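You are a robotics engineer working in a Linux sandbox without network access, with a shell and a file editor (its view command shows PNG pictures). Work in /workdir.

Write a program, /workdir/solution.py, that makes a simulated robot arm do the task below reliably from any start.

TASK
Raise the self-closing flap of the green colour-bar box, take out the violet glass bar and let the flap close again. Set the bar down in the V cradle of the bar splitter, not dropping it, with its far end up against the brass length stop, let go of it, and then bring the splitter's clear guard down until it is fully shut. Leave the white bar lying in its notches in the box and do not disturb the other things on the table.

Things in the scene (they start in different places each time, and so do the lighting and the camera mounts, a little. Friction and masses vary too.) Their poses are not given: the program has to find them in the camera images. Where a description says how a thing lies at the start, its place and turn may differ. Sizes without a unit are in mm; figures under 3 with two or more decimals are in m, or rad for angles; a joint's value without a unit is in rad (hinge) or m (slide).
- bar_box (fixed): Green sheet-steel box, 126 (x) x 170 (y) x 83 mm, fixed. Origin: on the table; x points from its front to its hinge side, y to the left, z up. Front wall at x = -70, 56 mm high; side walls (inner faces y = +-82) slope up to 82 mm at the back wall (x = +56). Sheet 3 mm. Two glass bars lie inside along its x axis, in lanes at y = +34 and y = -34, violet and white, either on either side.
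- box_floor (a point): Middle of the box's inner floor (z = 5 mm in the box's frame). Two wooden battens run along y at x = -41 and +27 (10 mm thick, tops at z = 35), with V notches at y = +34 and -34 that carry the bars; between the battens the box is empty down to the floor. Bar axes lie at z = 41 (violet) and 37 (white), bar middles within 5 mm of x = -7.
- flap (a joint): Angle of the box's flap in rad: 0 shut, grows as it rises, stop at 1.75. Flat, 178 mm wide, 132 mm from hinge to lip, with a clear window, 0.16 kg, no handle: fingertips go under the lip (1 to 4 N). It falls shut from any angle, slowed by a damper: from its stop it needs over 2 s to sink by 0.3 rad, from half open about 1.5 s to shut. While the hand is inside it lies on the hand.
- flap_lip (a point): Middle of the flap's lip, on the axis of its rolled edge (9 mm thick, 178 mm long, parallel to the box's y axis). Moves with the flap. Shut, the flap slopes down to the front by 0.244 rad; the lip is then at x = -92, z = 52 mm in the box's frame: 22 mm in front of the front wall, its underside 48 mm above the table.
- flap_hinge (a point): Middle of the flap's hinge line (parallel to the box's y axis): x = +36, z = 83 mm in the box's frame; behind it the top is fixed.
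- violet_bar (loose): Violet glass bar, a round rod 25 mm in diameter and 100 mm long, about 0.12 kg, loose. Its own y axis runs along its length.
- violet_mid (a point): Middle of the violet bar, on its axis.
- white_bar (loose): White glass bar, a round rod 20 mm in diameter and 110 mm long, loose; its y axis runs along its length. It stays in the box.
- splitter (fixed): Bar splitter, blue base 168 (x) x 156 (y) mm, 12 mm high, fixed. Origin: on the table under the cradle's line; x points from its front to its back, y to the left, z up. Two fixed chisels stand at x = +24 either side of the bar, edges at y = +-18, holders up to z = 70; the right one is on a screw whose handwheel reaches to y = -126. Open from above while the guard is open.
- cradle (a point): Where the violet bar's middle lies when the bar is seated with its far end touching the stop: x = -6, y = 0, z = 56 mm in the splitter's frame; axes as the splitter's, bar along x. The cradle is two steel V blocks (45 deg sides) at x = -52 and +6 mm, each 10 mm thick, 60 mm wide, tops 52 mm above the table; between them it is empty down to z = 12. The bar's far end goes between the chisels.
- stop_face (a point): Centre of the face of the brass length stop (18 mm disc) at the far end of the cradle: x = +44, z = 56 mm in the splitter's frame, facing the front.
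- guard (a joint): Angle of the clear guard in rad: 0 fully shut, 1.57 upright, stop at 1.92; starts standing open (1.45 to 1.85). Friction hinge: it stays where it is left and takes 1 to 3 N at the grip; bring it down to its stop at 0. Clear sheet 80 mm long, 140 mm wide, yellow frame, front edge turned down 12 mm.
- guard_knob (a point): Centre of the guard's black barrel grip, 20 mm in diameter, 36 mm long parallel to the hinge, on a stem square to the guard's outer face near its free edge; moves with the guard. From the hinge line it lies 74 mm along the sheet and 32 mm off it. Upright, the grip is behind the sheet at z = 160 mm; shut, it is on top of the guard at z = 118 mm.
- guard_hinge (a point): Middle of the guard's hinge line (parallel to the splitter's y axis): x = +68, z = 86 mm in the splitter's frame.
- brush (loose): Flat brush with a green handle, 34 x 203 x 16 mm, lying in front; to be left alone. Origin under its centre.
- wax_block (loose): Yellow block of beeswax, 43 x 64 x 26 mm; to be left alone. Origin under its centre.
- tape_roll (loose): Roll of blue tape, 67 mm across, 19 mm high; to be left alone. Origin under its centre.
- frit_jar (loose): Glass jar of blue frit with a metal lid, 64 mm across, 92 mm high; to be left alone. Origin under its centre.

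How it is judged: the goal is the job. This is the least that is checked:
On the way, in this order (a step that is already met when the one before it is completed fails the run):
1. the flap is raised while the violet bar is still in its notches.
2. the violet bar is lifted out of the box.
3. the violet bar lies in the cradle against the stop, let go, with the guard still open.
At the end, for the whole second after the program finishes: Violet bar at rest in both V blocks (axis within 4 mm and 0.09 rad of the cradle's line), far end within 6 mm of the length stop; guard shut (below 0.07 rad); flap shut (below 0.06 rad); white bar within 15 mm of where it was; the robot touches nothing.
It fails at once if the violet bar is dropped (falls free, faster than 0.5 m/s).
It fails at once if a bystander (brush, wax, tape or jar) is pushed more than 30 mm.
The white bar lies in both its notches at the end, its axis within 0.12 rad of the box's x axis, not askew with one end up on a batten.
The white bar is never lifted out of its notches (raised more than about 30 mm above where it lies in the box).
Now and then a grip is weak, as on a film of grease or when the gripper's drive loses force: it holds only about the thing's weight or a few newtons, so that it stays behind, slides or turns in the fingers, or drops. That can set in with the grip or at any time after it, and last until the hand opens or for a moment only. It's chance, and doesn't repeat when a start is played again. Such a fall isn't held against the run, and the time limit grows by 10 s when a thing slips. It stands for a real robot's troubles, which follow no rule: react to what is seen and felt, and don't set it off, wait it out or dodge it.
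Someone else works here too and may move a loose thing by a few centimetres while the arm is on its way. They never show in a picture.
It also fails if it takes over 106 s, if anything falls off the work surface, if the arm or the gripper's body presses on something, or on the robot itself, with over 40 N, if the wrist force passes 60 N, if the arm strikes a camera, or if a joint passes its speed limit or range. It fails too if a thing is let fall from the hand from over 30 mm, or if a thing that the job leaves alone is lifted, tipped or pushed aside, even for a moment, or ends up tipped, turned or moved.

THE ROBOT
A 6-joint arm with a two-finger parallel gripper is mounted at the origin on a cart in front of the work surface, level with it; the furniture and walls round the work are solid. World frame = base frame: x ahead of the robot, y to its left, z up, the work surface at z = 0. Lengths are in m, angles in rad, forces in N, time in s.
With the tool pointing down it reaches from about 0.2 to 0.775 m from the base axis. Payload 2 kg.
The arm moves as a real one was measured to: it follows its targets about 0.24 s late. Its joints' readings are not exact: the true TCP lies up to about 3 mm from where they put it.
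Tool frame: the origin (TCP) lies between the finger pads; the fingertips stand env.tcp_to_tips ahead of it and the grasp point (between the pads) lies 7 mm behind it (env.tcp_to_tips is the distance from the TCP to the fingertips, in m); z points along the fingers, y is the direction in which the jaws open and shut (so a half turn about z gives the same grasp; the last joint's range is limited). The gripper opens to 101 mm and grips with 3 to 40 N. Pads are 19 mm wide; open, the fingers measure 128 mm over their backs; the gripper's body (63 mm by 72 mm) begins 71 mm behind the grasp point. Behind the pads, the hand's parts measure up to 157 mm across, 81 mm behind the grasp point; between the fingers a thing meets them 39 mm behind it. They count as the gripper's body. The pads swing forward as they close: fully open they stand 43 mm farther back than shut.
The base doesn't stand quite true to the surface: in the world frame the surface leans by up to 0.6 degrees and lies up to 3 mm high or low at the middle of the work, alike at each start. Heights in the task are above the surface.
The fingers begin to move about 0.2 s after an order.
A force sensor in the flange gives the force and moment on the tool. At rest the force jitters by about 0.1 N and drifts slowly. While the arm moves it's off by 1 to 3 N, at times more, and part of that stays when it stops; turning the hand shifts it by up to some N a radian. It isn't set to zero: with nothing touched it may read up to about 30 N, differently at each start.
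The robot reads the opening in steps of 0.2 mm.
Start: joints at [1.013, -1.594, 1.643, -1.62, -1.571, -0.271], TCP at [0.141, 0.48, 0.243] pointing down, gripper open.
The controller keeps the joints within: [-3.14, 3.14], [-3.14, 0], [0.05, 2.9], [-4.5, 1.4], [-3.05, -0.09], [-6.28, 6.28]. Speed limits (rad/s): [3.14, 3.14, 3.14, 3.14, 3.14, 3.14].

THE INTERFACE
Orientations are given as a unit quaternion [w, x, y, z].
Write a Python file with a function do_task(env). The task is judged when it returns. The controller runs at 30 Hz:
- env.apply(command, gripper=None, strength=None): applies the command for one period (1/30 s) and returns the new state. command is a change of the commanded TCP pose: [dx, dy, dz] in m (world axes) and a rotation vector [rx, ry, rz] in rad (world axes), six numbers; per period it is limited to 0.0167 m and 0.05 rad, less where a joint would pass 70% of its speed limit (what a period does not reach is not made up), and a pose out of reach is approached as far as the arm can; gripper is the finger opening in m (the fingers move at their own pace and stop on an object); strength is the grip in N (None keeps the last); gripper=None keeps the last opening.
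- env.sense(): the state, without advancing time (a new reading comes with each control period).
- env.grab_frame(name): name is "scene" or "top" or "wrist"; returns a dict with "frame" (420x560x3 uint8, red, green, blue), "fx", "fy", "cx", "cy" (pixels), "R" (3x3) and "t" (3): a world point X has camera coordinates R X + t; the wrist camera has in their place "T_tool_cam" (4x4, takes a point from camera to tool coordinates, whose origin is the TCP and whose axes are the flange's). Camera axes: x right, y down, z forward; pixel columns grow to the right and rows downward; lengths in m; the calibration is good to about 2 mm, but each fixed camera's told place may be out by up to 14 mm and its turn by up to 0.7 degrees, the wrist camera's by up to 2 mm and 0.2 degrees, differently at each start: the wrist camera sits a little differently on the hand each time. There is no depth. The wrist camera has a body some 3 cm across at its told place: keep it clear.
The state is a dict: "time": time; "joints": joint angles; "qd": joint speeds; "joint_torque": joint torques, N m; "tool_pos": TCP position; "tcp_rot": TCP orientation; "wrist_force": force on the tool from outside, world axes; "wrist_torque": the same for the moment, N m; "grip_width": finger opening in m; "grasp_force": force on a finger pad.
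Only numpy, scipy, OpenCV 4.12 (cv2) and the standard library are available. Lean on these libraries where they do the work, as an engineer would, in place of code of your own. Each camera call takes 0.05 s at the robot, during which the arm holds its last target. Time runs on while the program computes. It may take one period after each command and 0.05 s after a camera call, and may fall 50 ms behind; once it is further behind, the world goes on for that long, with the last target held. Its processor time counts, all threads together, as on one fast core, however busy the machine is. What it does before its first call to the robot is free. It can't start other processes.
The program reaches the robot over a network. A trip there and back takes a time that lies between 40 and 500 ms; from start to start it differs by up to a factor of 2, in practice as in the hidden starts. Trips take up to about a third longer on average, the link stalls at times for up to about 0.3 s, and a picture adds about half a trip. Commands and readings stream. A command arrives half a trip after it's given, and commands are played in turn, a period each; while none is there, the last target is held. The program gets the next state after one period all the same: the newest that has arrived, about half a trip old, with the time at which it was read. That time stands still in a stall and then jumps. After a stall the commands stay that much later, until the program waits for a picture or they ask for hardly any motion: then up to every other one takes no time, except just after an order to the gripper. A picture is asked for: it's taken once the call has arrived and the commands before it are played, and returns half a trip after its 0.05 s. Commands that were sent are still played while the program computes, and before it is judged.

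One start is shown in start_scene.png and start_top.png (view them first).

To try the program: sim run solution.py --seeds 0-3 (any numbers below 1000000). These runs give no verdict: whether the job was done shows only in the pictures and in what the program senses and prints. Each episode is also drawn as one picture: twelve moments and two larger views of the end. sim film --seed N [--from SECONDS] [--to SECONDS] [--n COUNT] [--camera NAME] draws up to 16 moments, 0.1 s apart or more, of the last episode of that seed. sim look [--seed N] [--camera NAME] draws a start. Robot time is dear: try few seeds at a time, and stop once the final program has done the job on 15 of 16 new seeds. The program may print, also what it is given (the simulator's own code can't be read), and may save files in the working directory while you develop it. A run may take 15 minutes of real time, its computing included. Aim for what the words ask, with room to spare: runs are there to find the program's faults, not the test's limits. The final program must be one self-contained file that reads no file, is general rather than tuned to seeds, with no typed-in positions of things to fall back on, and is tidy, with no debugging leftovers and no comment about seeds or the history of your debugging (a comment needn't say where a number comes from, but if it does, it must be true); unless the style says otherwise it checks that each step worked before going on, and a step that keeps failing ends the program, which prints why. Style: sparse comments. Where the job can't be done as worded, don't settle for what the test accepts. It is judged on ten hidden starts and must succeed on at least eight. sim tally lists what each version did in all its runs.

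```bash
cd /workdir; ls -la; sim --help; nproc; python3 -V
```

View /workdir/start_scene.png

View /workdir/start_top.png

```text
total 692
drwxr-xr-x  3 agent agent   4096 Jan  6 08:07 .
drwxr-xr-x 23 root  root    4096 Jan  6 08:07 ..
drwxr-xr-x  2 agent agent   4096 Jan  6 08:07 pics
-rw-r--r--  1 agent agent 302928 Jan  1  1970 start_scene.png
-rw-r--r--  1 agent agent 389542 Jan  1  1970 start_top.png
usage: sim [-h] {run,look,film,tally} ...

positional arguments:
  {run,look,film,tally}

options:
  -h, --help            show this help message and exit
4
Python 3.13.15
```

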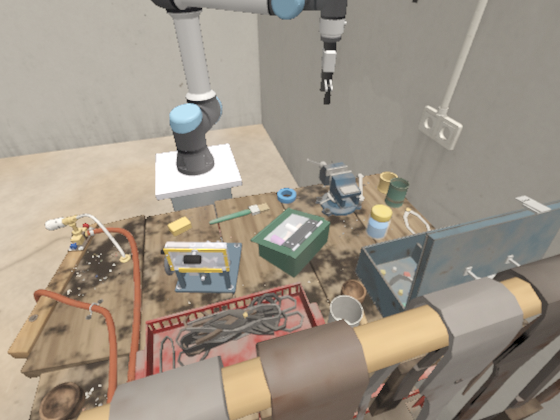

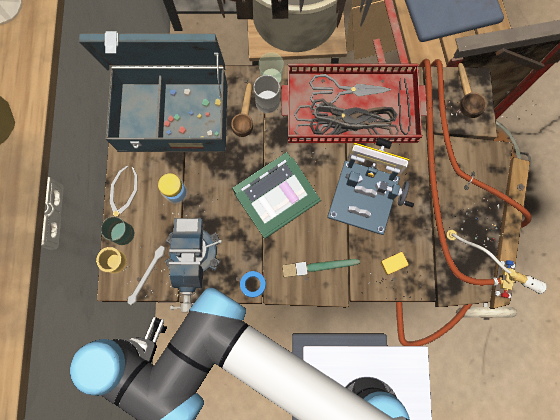

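```bash
cd /workdir; for c in run look film tally; do sim $c --help; done; ls pics; for s in 0 1 2 3 4 5; do sim look --seed $s --camera top; done; ls pics; python3 -c "import matplotlib; print(matplotlib.__version__)"; pip list 2>/dev/null
```

```text
usage: sim run [-h] [--seeds SEEDS] [--film] program

positional arguments:
  program

options:
  -h, --help     show this help message and exit
  --seeds SEEDS
  --film
usage: sim look [-h] [--seed SEED] [--camera CAMERA]

options:
  -h, --help       show this help message and exit
  --seed SEED
  --camera CAMERA
usage: sim film [-h] [--seed SEED] [--from START] [--to STOP] [--n N]
                [--camera CAMERA]

options:
  -h, --help       show this help message and exit
  --seed SEED
  --from START
  --to STOP
  --n N
  --camera CAMERA
usage: sim tally [-h] [program]

positional arguments:
  program

options:
  -h, --help  show this help message and exit
picture: /workdir/pics/look_1.png
picture: /workdir/pics/look_2.png
picture: /workdir/pics/look_3.png
picture: /workdir/pics/look_4.png
picture: /workdir/pics/look_5.png
picture: /workdir/pics/look_6.png
look_1.png
look_2.png
look_3.png
look_4.png
look_5.png
look_6.png
Traceback (most recent call last):
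  File "<string>", line 1, in <module>
    import matplotlib; print(matplotlib.__version__)
    ^^^^^^^^^^^^^^^^^
ModuleNotFoundError: No module named 'matplotlib'
```

```bash
cd /workdir; for s in 0 1 2; do sim look --seed $s --camera scene; done; sim look --seed 0 --camera wrist; python3 -c "
import cv2,numpy as np
im=[cv2.imread(f'pics/look_{i}.png') for i in range(1,11)]
print([i.shape for i in im])
cv2.imwrite('m.png',np.vstack([np.hstack(im[:3]),np.hstack(im[3:6])]))
cv2.imwrite('m2.png',np.vstack([np.hstack(im[6:8]),np.hstack(im[8:10])]))
"
```

View /workdir/m.png

View /workdir/m2.png

```text
picture: /workdir/pics/look_7.png
picture: /workdir/pics/look_8.png
picture: /workdir/pics/look_9.png
picture: /workdir/pics/look_10.png
[(420, 560, 3), (420, 560, 3), (420, 560, 3), (420, 560, 3), (420, 560, 3), (420, 560, 3), (420, 560, 3), (420, 560, 3), (420, 560, 3), (420, 560, 3)]
```

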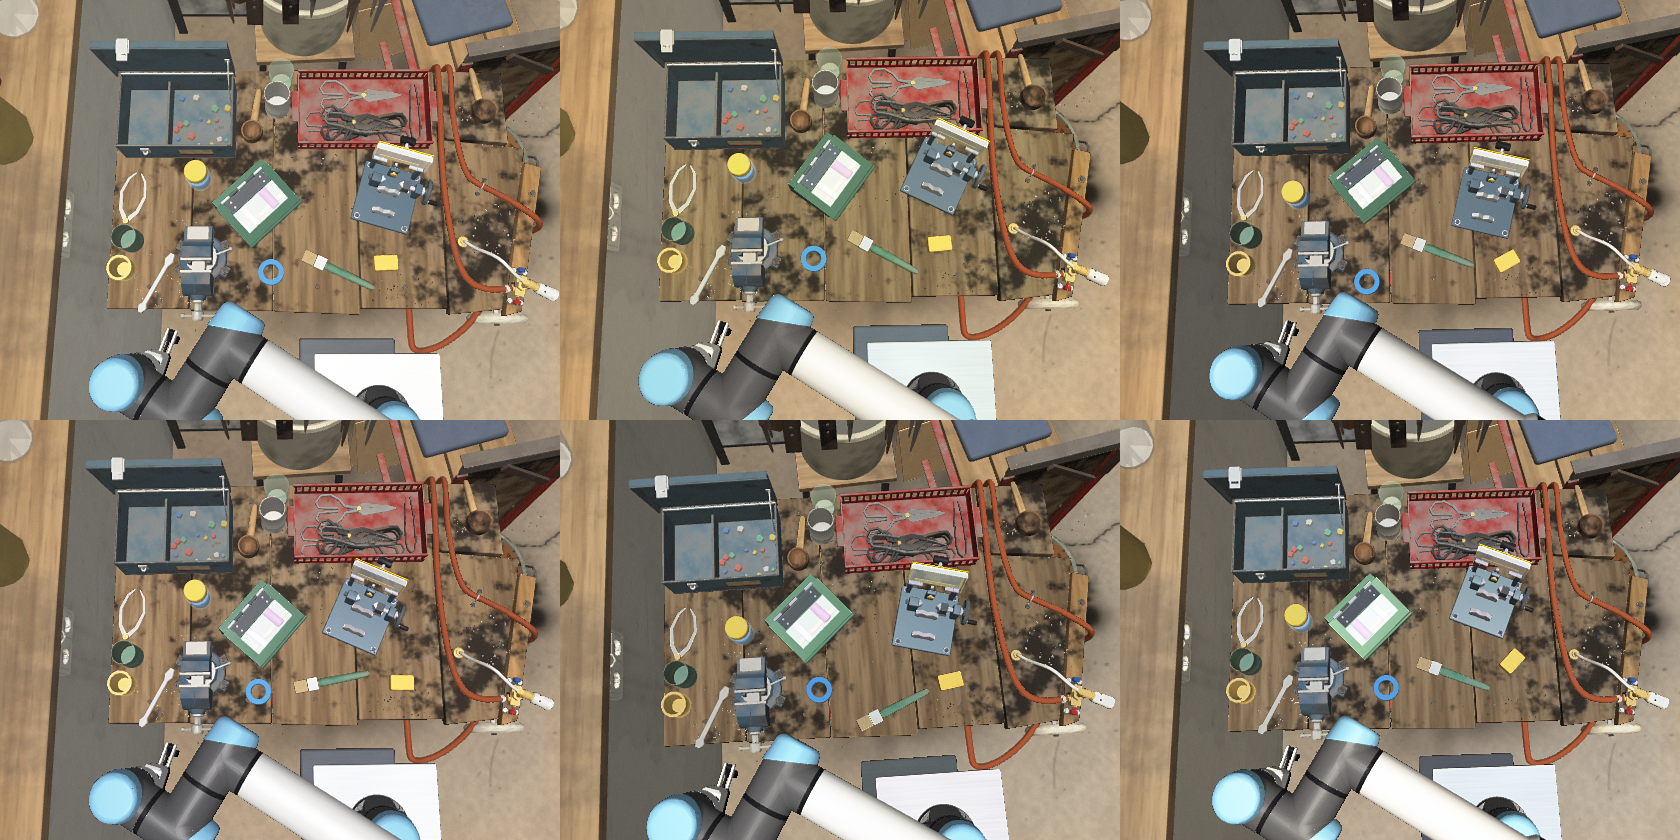

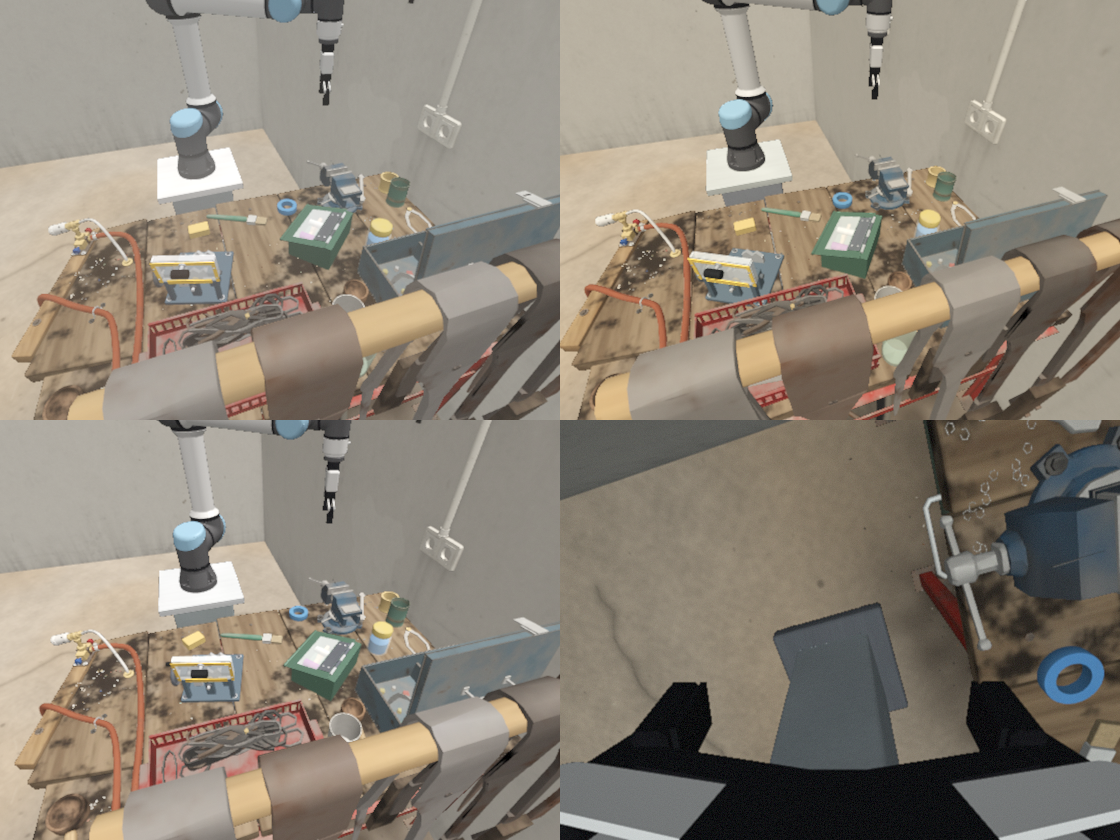

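```bash
cd /workdir; mkdir -p d; cat > probe0.py <<'E'
import numpy as np, cv2, pickle
def do_task(env):
    np.set_printoptions(precision=4,suppress=True)
    s=env.sense(); print(s, env.tcp_to_tips, [a for a in dir(env) if not a.startswith('_')])
    for n in ('top','scene','wrist'):
        f=env.grab_frame(n); print(n,{k:v for k,v in f.items() if k!='frame'}, env.sense()['time'])
        pickle.dump(f,open(f'd/p0_{n}.pkl','wb'))
    for w in (0.0,):
        for i in range(45):
            s=env.apply([0]*6,gripper=w); print(round(s['time'],3),s['grip_width'],s['tool_pos'],s['grasp_force'])
    print(env.tcp_to_tips)
    f=env.grab_frame('wrist');cv2.imwrite('d/closed.png',f['frame'][...,::-1])
E
sim run probe0.py --seeds 0
```

```text
seed 0: ran (4.13 s)
  peaks (forces smoothed over 0.04 s; joint_speed as a share of its limit): {'wrist_N': 0.14, 'joint_speed': 0.0}
  printed:
    {'time': 0.0, 'joints': array([ 1.0127, -1.5939,  1.6434, -1.6203, -1.5708, -0.2713]), 'qd': array([ 0.0009, -0.0004, -0.0012, -0.0008, -0.0008,  0.0001]), 'joint_torque': array([  0.164 , -21.4836, -22.4933,  -2.4133,   0.0095,   0.01  ]), 'tool_pos': array([0.1414, 0.4796, 0.243 ]), 'tcp_rot': array([ 0.    ,  0.8009,  0.5988, -0.    ]), 'wrist_force': array([  7.3726,  14.2692, -23.9072]), 'wrist_torque': array([ 0.364 , -0.4502, -0.1558]), 'grasp_force': 0.0, 'grip_width': 0.100815} 0.008 ['Unreachable', 'apply', 'grab_frame', 'sense', 'tcp_to_tips']
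    top {'fx': 532.1541656867266, 'fy': 532.1541656867266, 'cx': 283.56842091351876, 'cy': 207.61335347469185, 'R': array([[-0.0101, -0.9999,  0.002 ],
           [-0.9775,  0.0095, -0.2106],
           [ 0.2106, -0.0041, -0.9776]]), 't': array([0.2419, 0.523 , 1.3254])} 0.25
    scene {'fx': 301.0337511056002, 'fy': 301.0337511056002, 'cx': 278.98110728211736, 'cy': 209.1583837239424, 'R': array([[ 0.2995,  0.954 , -0.0131],
           [ 0.6087, -0.2016, -0.7673],
           [-0.7347,  0.2219, -0.6411]]), 't': array([-0.3408, -0.1493,  1.2415])} 0.5583
    wrist {'fx': 386.4270617121879, 'fy': 386.4270617121879, 'cx': 279.4571139235968, 'cy': 205.4024392098089, 'T_tool_cam': array([[ 0.0001, -0.9308, -0.3654,  0.0817],
           [ 1.    ,  0.0003, -0.0004,  0.0025],
           [ 0.0005, -0.3654,  0.9308, -0.1651],
           [ 0.    ,  0.    ,  0.    ,  1.    ]])} 0.8917
    0.925 0.100815 [0.1414 0.4796 0.243 ] 0.0
    0.95 0.100815 [0.1414 0.4796 0.243 ] 0.0
    0.992 0.100815 [0.1414 0.4796 0.243 ] 0.0
    1.025 0.100815 [0.1414 0.4796 0.243 ] 0.0
    1.042 0.100815 [0.1414 0.4796 0.243 ] 0.0
    1.1 0.100815 [0.1414 0.4796 0.243 ] 0.0
    1.117 0.100815 [0.1414 0.4796 0.243 ] 0.0
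    1.167 0.100815 [0.1414 0.4796 0.243 ] 0.0
    1.192 0.100815 [0.1414 0.4796 0.243 ] 0.0
    1.225 0.100815 [0.1414 0.4796 0.243 ] 0.0
    1.258 0.100815 [0.1414 0.4796 0.243 ] 0.0
    1.292 0.10010999999999999 [0.1414 0.4796 0.243 ] 0.0
    1.325 0.09823 [0.1414 0.4796 0.243 ] 0.0
    1.358 0.09587999999999999 [0.1414 0.4796 0.243 ] 0.0
    1.392 0.093295 [0.1414 0.4796 0.243 ] 0.0
    1.417 0.090945 [0.1414 0.4796 0.243 ] 0.0
    1.467 0.085775 [0.1414 0.4796 0.243 ] 0.0
    1.492 0.08272 [0.1414 0.4796 0.243 ] 0.0
    1.533 0.07755 [0.1414 0.4796 0.243 ] 0.0
    1.558 0.07425999999999999 [0.1414 0.4796 0.243 ] 0.0
    1.592 0.069325 [0.1414 0.4796 0.243 ] 0.0
    1.625 0.064155 [0.1414 0.4796 0.243 ] 0.0
    1.658 0.05875 [0.1414 0.4796 0.243 ] 0.0
    1.7 0.051699999999999996 [0.1414 0.4796 0.243 ] 0.0
    1.725 0.047235 [0.1414 0.4796 0.243 ] 0.0
    1.767 0.03995 [0.1414 0.4796 0.243 ] 0.0
    1.8 0.035484999999999996 [0.1414 0.4796 0.243 ] 0.0
    1.817 0.03337 [0.1414 0.4796 0.243 ] 0.0
    1.867 0.027025 [0.1414 0.4796 0.243 ] 0.0
    1.9 0.022795 [0.1414 0.4796 0.243 ] 0.0
    1.925 0.019504999999999998 [0.1414 0.4796 0.243 ] 0.0
    1.958 0.015275 [0.1414 0.4796 0.243 ] 0.0
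    1.983 0.01222 [0.1414 0.4796 0.243 ] 0.0
    2.025 0.006815 [0.1414 0.4796 0.243 ] 0.0
    2.058 0.002585 [0.1414 0.4796 0.243 ] 0.0
    2.1 0.000235 [0.1414 0.4796 0.243 ] 0.0
    2.125 0.0 [0.1414 0.4796 0.243 ] 0.0
    2.158 0.0 [0.1414 0.4796 0.243 ] 0.0
    2.2 -0.0 [0.1414 0.4796 0.243 ] 0.0
    2.233 -0.0 [0.1414 0.4796 0.243 ] 0.0
    2.258 -0.0 [0.1414 0.4796 0.243 ] 0.0
    2.292 -0.0 [0.1414 0.4796 0.243 ] 0.0
    2.333 -0.0 [0.1414 0.4796 0.243 ] 0.0
    2.358 -0.0 [0.1414 0.4796 0.243 ] 0.0
    2.383 -0.0 [0.1414 0.4796 0.243 ] 0.0
    0.008
seed 0 drawn, picture: /workdir/pics/film_1_0.png
1 run
```

```bash
cd /workdir; python3 -c "
import pickle,numpy as np,cv2
f=pickle.load(open('d/p0_top.pkl','rb'))
def bp(u,v,z):
    d=f['R'].T@np.array([(u-f['cx'])/f['fx'],(v-f['cy'])/f['fy'],1]);o=-f['R'].T@f['t'];return o+d*(z-o[2])/d[2]
print(-f['R'].T@f['t'])
for p in [(255,203,.07),(386,205,.012),(408,140,.16),(195,172,.09),(198,250,.1),(270,272,0.02),(340,270,0),(386,262,.02),(300,310,0),(360,148,.05)]: print(p,bp(*p).round(3))
g=pickle.load(open('d/p0_scene.pkl','rb'));print(-g['R'].T@g['t'])
a=cv2.resize(f['frame'][120:300,190:460,::-1],None,fx=4,fy=4,interpolation=cv2.INTER_CUBIC)
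b=cv2.imread('d/closed.png')
cv2.imwrite('m.png',a)
"
```

View /workdir/m.png

View /workdir/d/closed.png

```text
[0.23466096 0.24234805 1.40535472]
(255, 203, 0.07) [0.535 0.31  0.07 ]
(386, 205, 0.012) [ 0.539 -0.038  0.012]
(408, 140, 0.16) [ 0.67  -0.071  0.16 ]
(195, 172, 0.09) [0.614 0.463 0.09 ]
(198, 250, 0.1) [0.411 0.449 0.1  ]
(270, 272, 0.02) [0.362 0.274 0.02 ]
(340, 270, 0) [0.368 0.089 0.   ]
(386, 262, 0.02) [ 0.385 -0.029  0.02 ]
(300, 310, 0) [0.265 0.197 0.   ]
(360, 148, 0.05) [0.687 0.031 0.05 ]
[1.10508114 0.01959172 0.67687235]
```

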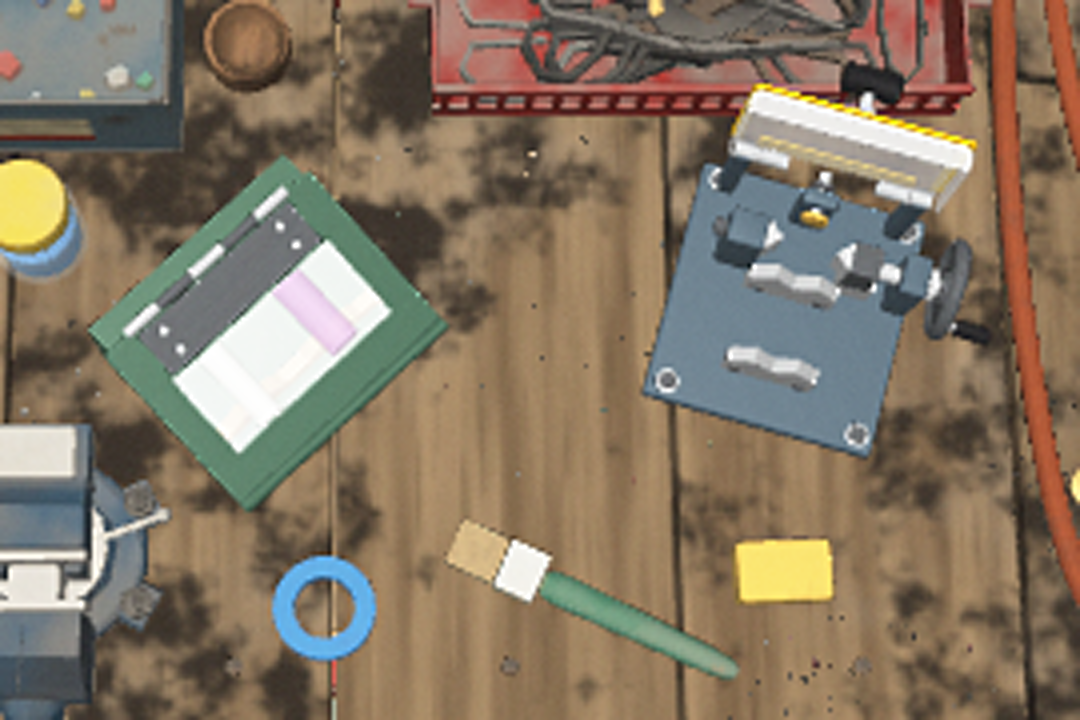

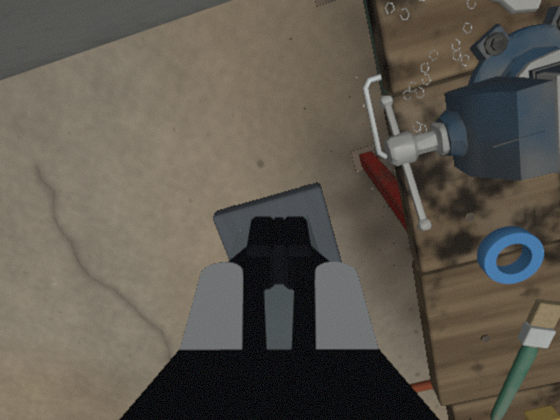

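```bash
cd /workdir; cat > probe1.py <<'E'
import numpy as np, cv2, pickle, time
from scipy.spatial.transform import Rotation as Rot
def q2R(q): return Rot.from_quat([q[1],q[2],q[3],q[0]])
def hand(yaw,tilt): return Rot.from_euler('z',yaw)*Rot.from_euler('y',np.pi-tilt)
class A:
    def __init__(s,env):
        s.env=env; s.s=env.sense(); s.p=s.s['tool_pos'].copy(); s.R=q2R(s.s['tcp_rot']); s.fr=[]
    def step(s,p,R,**k):
        s.s=s.env.apply(np.r_[p-s.p,(R*s.R.inv()).as_rotvec()],**k); s.p=p; s.R=R
    def move(s,p,R):
        p=np.array(p,float);p0,R0=s.p,s.R; rv=(R*R0.inv()).as_rotvec()
        T=max(np.linalg.norm(p-p0)/.22,np.linalg.norm(rv)/.85,.6); n=int(T*30)
        for i in range(1,n+1):
            u=.5-.5*np.cos(np.pi*i/n); s.step(p0+u*(p-p0),Rot.from_rotvec(u*rv)*R0)
    def wait(s,T,log=False,**k):
        for i in range(int(T*30)):
            s.step(s.p,s.R,**k)
            if log and i%2==0: print(round(s.s['time'],2),(s.s['tool_pos']-s.p)*1000,(q2R(s.s['tcp_rot'])*s.R.inv()).as_rotvec()*1000,s.s['wrist_force'])
    def snap(s,n,tag):
        f=s.env.grab_frame(n); f['s']=s.env.sense(); f['tag']=tag; s.fr.append(f); print(tag,f['s']['time'],f['s']['joints'],f['s']['grip_width'],f['s']['wrist_force'])
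def do_task(env):
    np.set_printoptions(precision=2,suppress=True)
    a=A(env); a.snap('top','top'); a.snap('scene','scene')
    a.move([.42,.24,.27],hand(.7,0)); a.wait(1,True); a.snap('wrist','box0')
    a.move([.5,.3,.22],hand(.7,0)); a.wait(.7); a.snap('wrist','box1')
    a.move([.47,.26,.15],hand(.7,.5)); a.wait(.7); a.snap('wrist','box2')
    a.move([.58,-.05,.25],hand(-.3,0)); a.wait(.7); a.snap('wrist','sp0')
    a.move([.53,-.04,.17],hand(-.3,.5)); a.wait(.7); a.snap('wrist','sp1')
    for w in (.07,.045,.025,0):
        a.wait(1,gripper=w); a.snap('wrist',f'w{w}')
    pickle.dump(a.fr,open(f'd/p1_{int(a.fr[0]["fx"]*1000)}.pkl','wb'))
E
sim run probe1.py --seeds 0; ls d; python3 -c "
import pickle,glob,cv2,numpy as np
fr=pickle.load(open(glob.glob('d/p1_*')[0],'rb'))
im=[f['frame'][...,::-1] for f in fr[2:]]
cv2.imwrite('m.png',np.vstack([np.hstack(im[i:i+3]) for i in (0,3,6)]))"
```

View /workdir/m.png

```text
seed 0: ran (19.16 s)
  peaks (forces smoothed over 0.04 s; joint_speed as a share of its limit): {'wrist_N': 1.32, 'joint_speed': 0.6}
  printed:
    top 0.25 [ 1.01 -1.59  1.64 -1.62 -1.57 -0.27] 0.100815 [  7.26  14.09 -23.86]
    scene 0.5583 [ 1.01 -1.59  1.64 -1.62 -1.57 -0.27] 0.100815 [  7.1   14.21 -23.82]
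    3.59 [-14.01  12.33  -1.37] [  -0.04    0.03 -130.32] [  2.29   7.24 -24.05]
    3.67 [-9.91  8.72 -0.93] [ -0.02  -0.06 -92.37] [  2.41   6.5  -24.27]
    3.74 [-6.59  5.82 -0.65] [ -0.04   0.02 -61.74] [  2.59   6.1  -24.16]
    3.8 [-4.56  4.04 -0.46] [ -0.04  -0.   -43.09] [  3.24   6.06 -23.57]
    3.86 [-3.03  2.7  -0.31] [ -0.02   0.03 -29.02] [  3.03   6.3  -23.91]
    3.93 [-1.75  1.55 -0.2 ] [ -0.04   0.07 -16.87] [  2.46   6.78 -24.57]
    3.99 [-1.12  0.99 -0.13] [ -0.04   0.06 -10.88] [  2.79   7.04 -23.72]
    4.07 [-0.62  0.54 -0.07] [-0.03  0.04 -6.1 ] [  2.82   6.65 -23.39]
    4.14 [-0.34  0.3  -0.04] [-0.01  0.03 -3.38] [  2.76   6.17 -24.15]
    4.19 [-0.23  0.21 -0.02] [-0.01  0.02 -2.26] [  2.83   6.42 -23.98]
    4.27 [-0.13  0.11 -0.02] [-0.01  0.04 -1.24] [  3.05   6.55 -23.91]
    4.33 [-0.07  0.07 -0.  ] [-0.01  0.01 -0.73] [  2.89   6.6  -24.03]
    4.4 [-0.05  0.04 -0.01] [-0.01  0.03 -0.42] [  2.73   6.67 -23.94]
    4.47 [-0.02  0.02  0.01] [-0.   -0.   -0.25] [  3.02   6.86 -24.24]
    4.53 [-0.02  0.02  0.  ] [ 0.01  0.01 -0.14] [  2.87   6.7  -24.35]
    box0 4.8917 [ 0.24 -1.63  1.61 -1.55 -1.57 -3.6 ] 0.100815 [  3.01   6.61 -24.29]
    box1 6.5417 [ 0.31 -1.39  1.48 -1.66 -1.57 -3.53] 0.100815 [  2.97   6.27 -23.88]
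    box2 8.1833 [ 0.07 -1.75  2.24 -2.48 -1.29 -3.71] 0.100815 [  4.09   6.91 -25.91]
    sp0 10.7667 [-0.32 -1.39  1.41 -1.59 -1.57 -3.16] 0.100815 [  1.6   11.04 -23.76]
    sp1 12.4 [-0.34 -1.76  2.2  -2.5  -1.55 -3.18] 0.100815 [  2.44  10.57 -25.83]
    w0.07 13.7417 [-0.34 -1.76  2.2  -2.5  -1.55 -3.18] 0.07003 [  2.79  10.41 -25.9 ]
    w0.045 15.075 [-0.34 -1.76  2.2  -2.5  -1.55 -3.18] 0.044885 [  2.63  10.44 -25.85]
    w0.025 16.4 [-0.34 -1.76  2.2  -2.5  -1.55 -3.18] 0.024909999999999998 [  2.53  10.37 -26.  ]
    w0 17.7667 [-0.34 -1.76  2.2  -2.5  -1.55 -3.18] -0.0 [  2.48  10.36 -25.92]
seed 0 drawn, picture: /workdir/pics/film_2_0.png
1 run
closed.png
p0_scene.pkl
p0_top.pkl
p0_wrist.pkl
p1_532154.pkl
```

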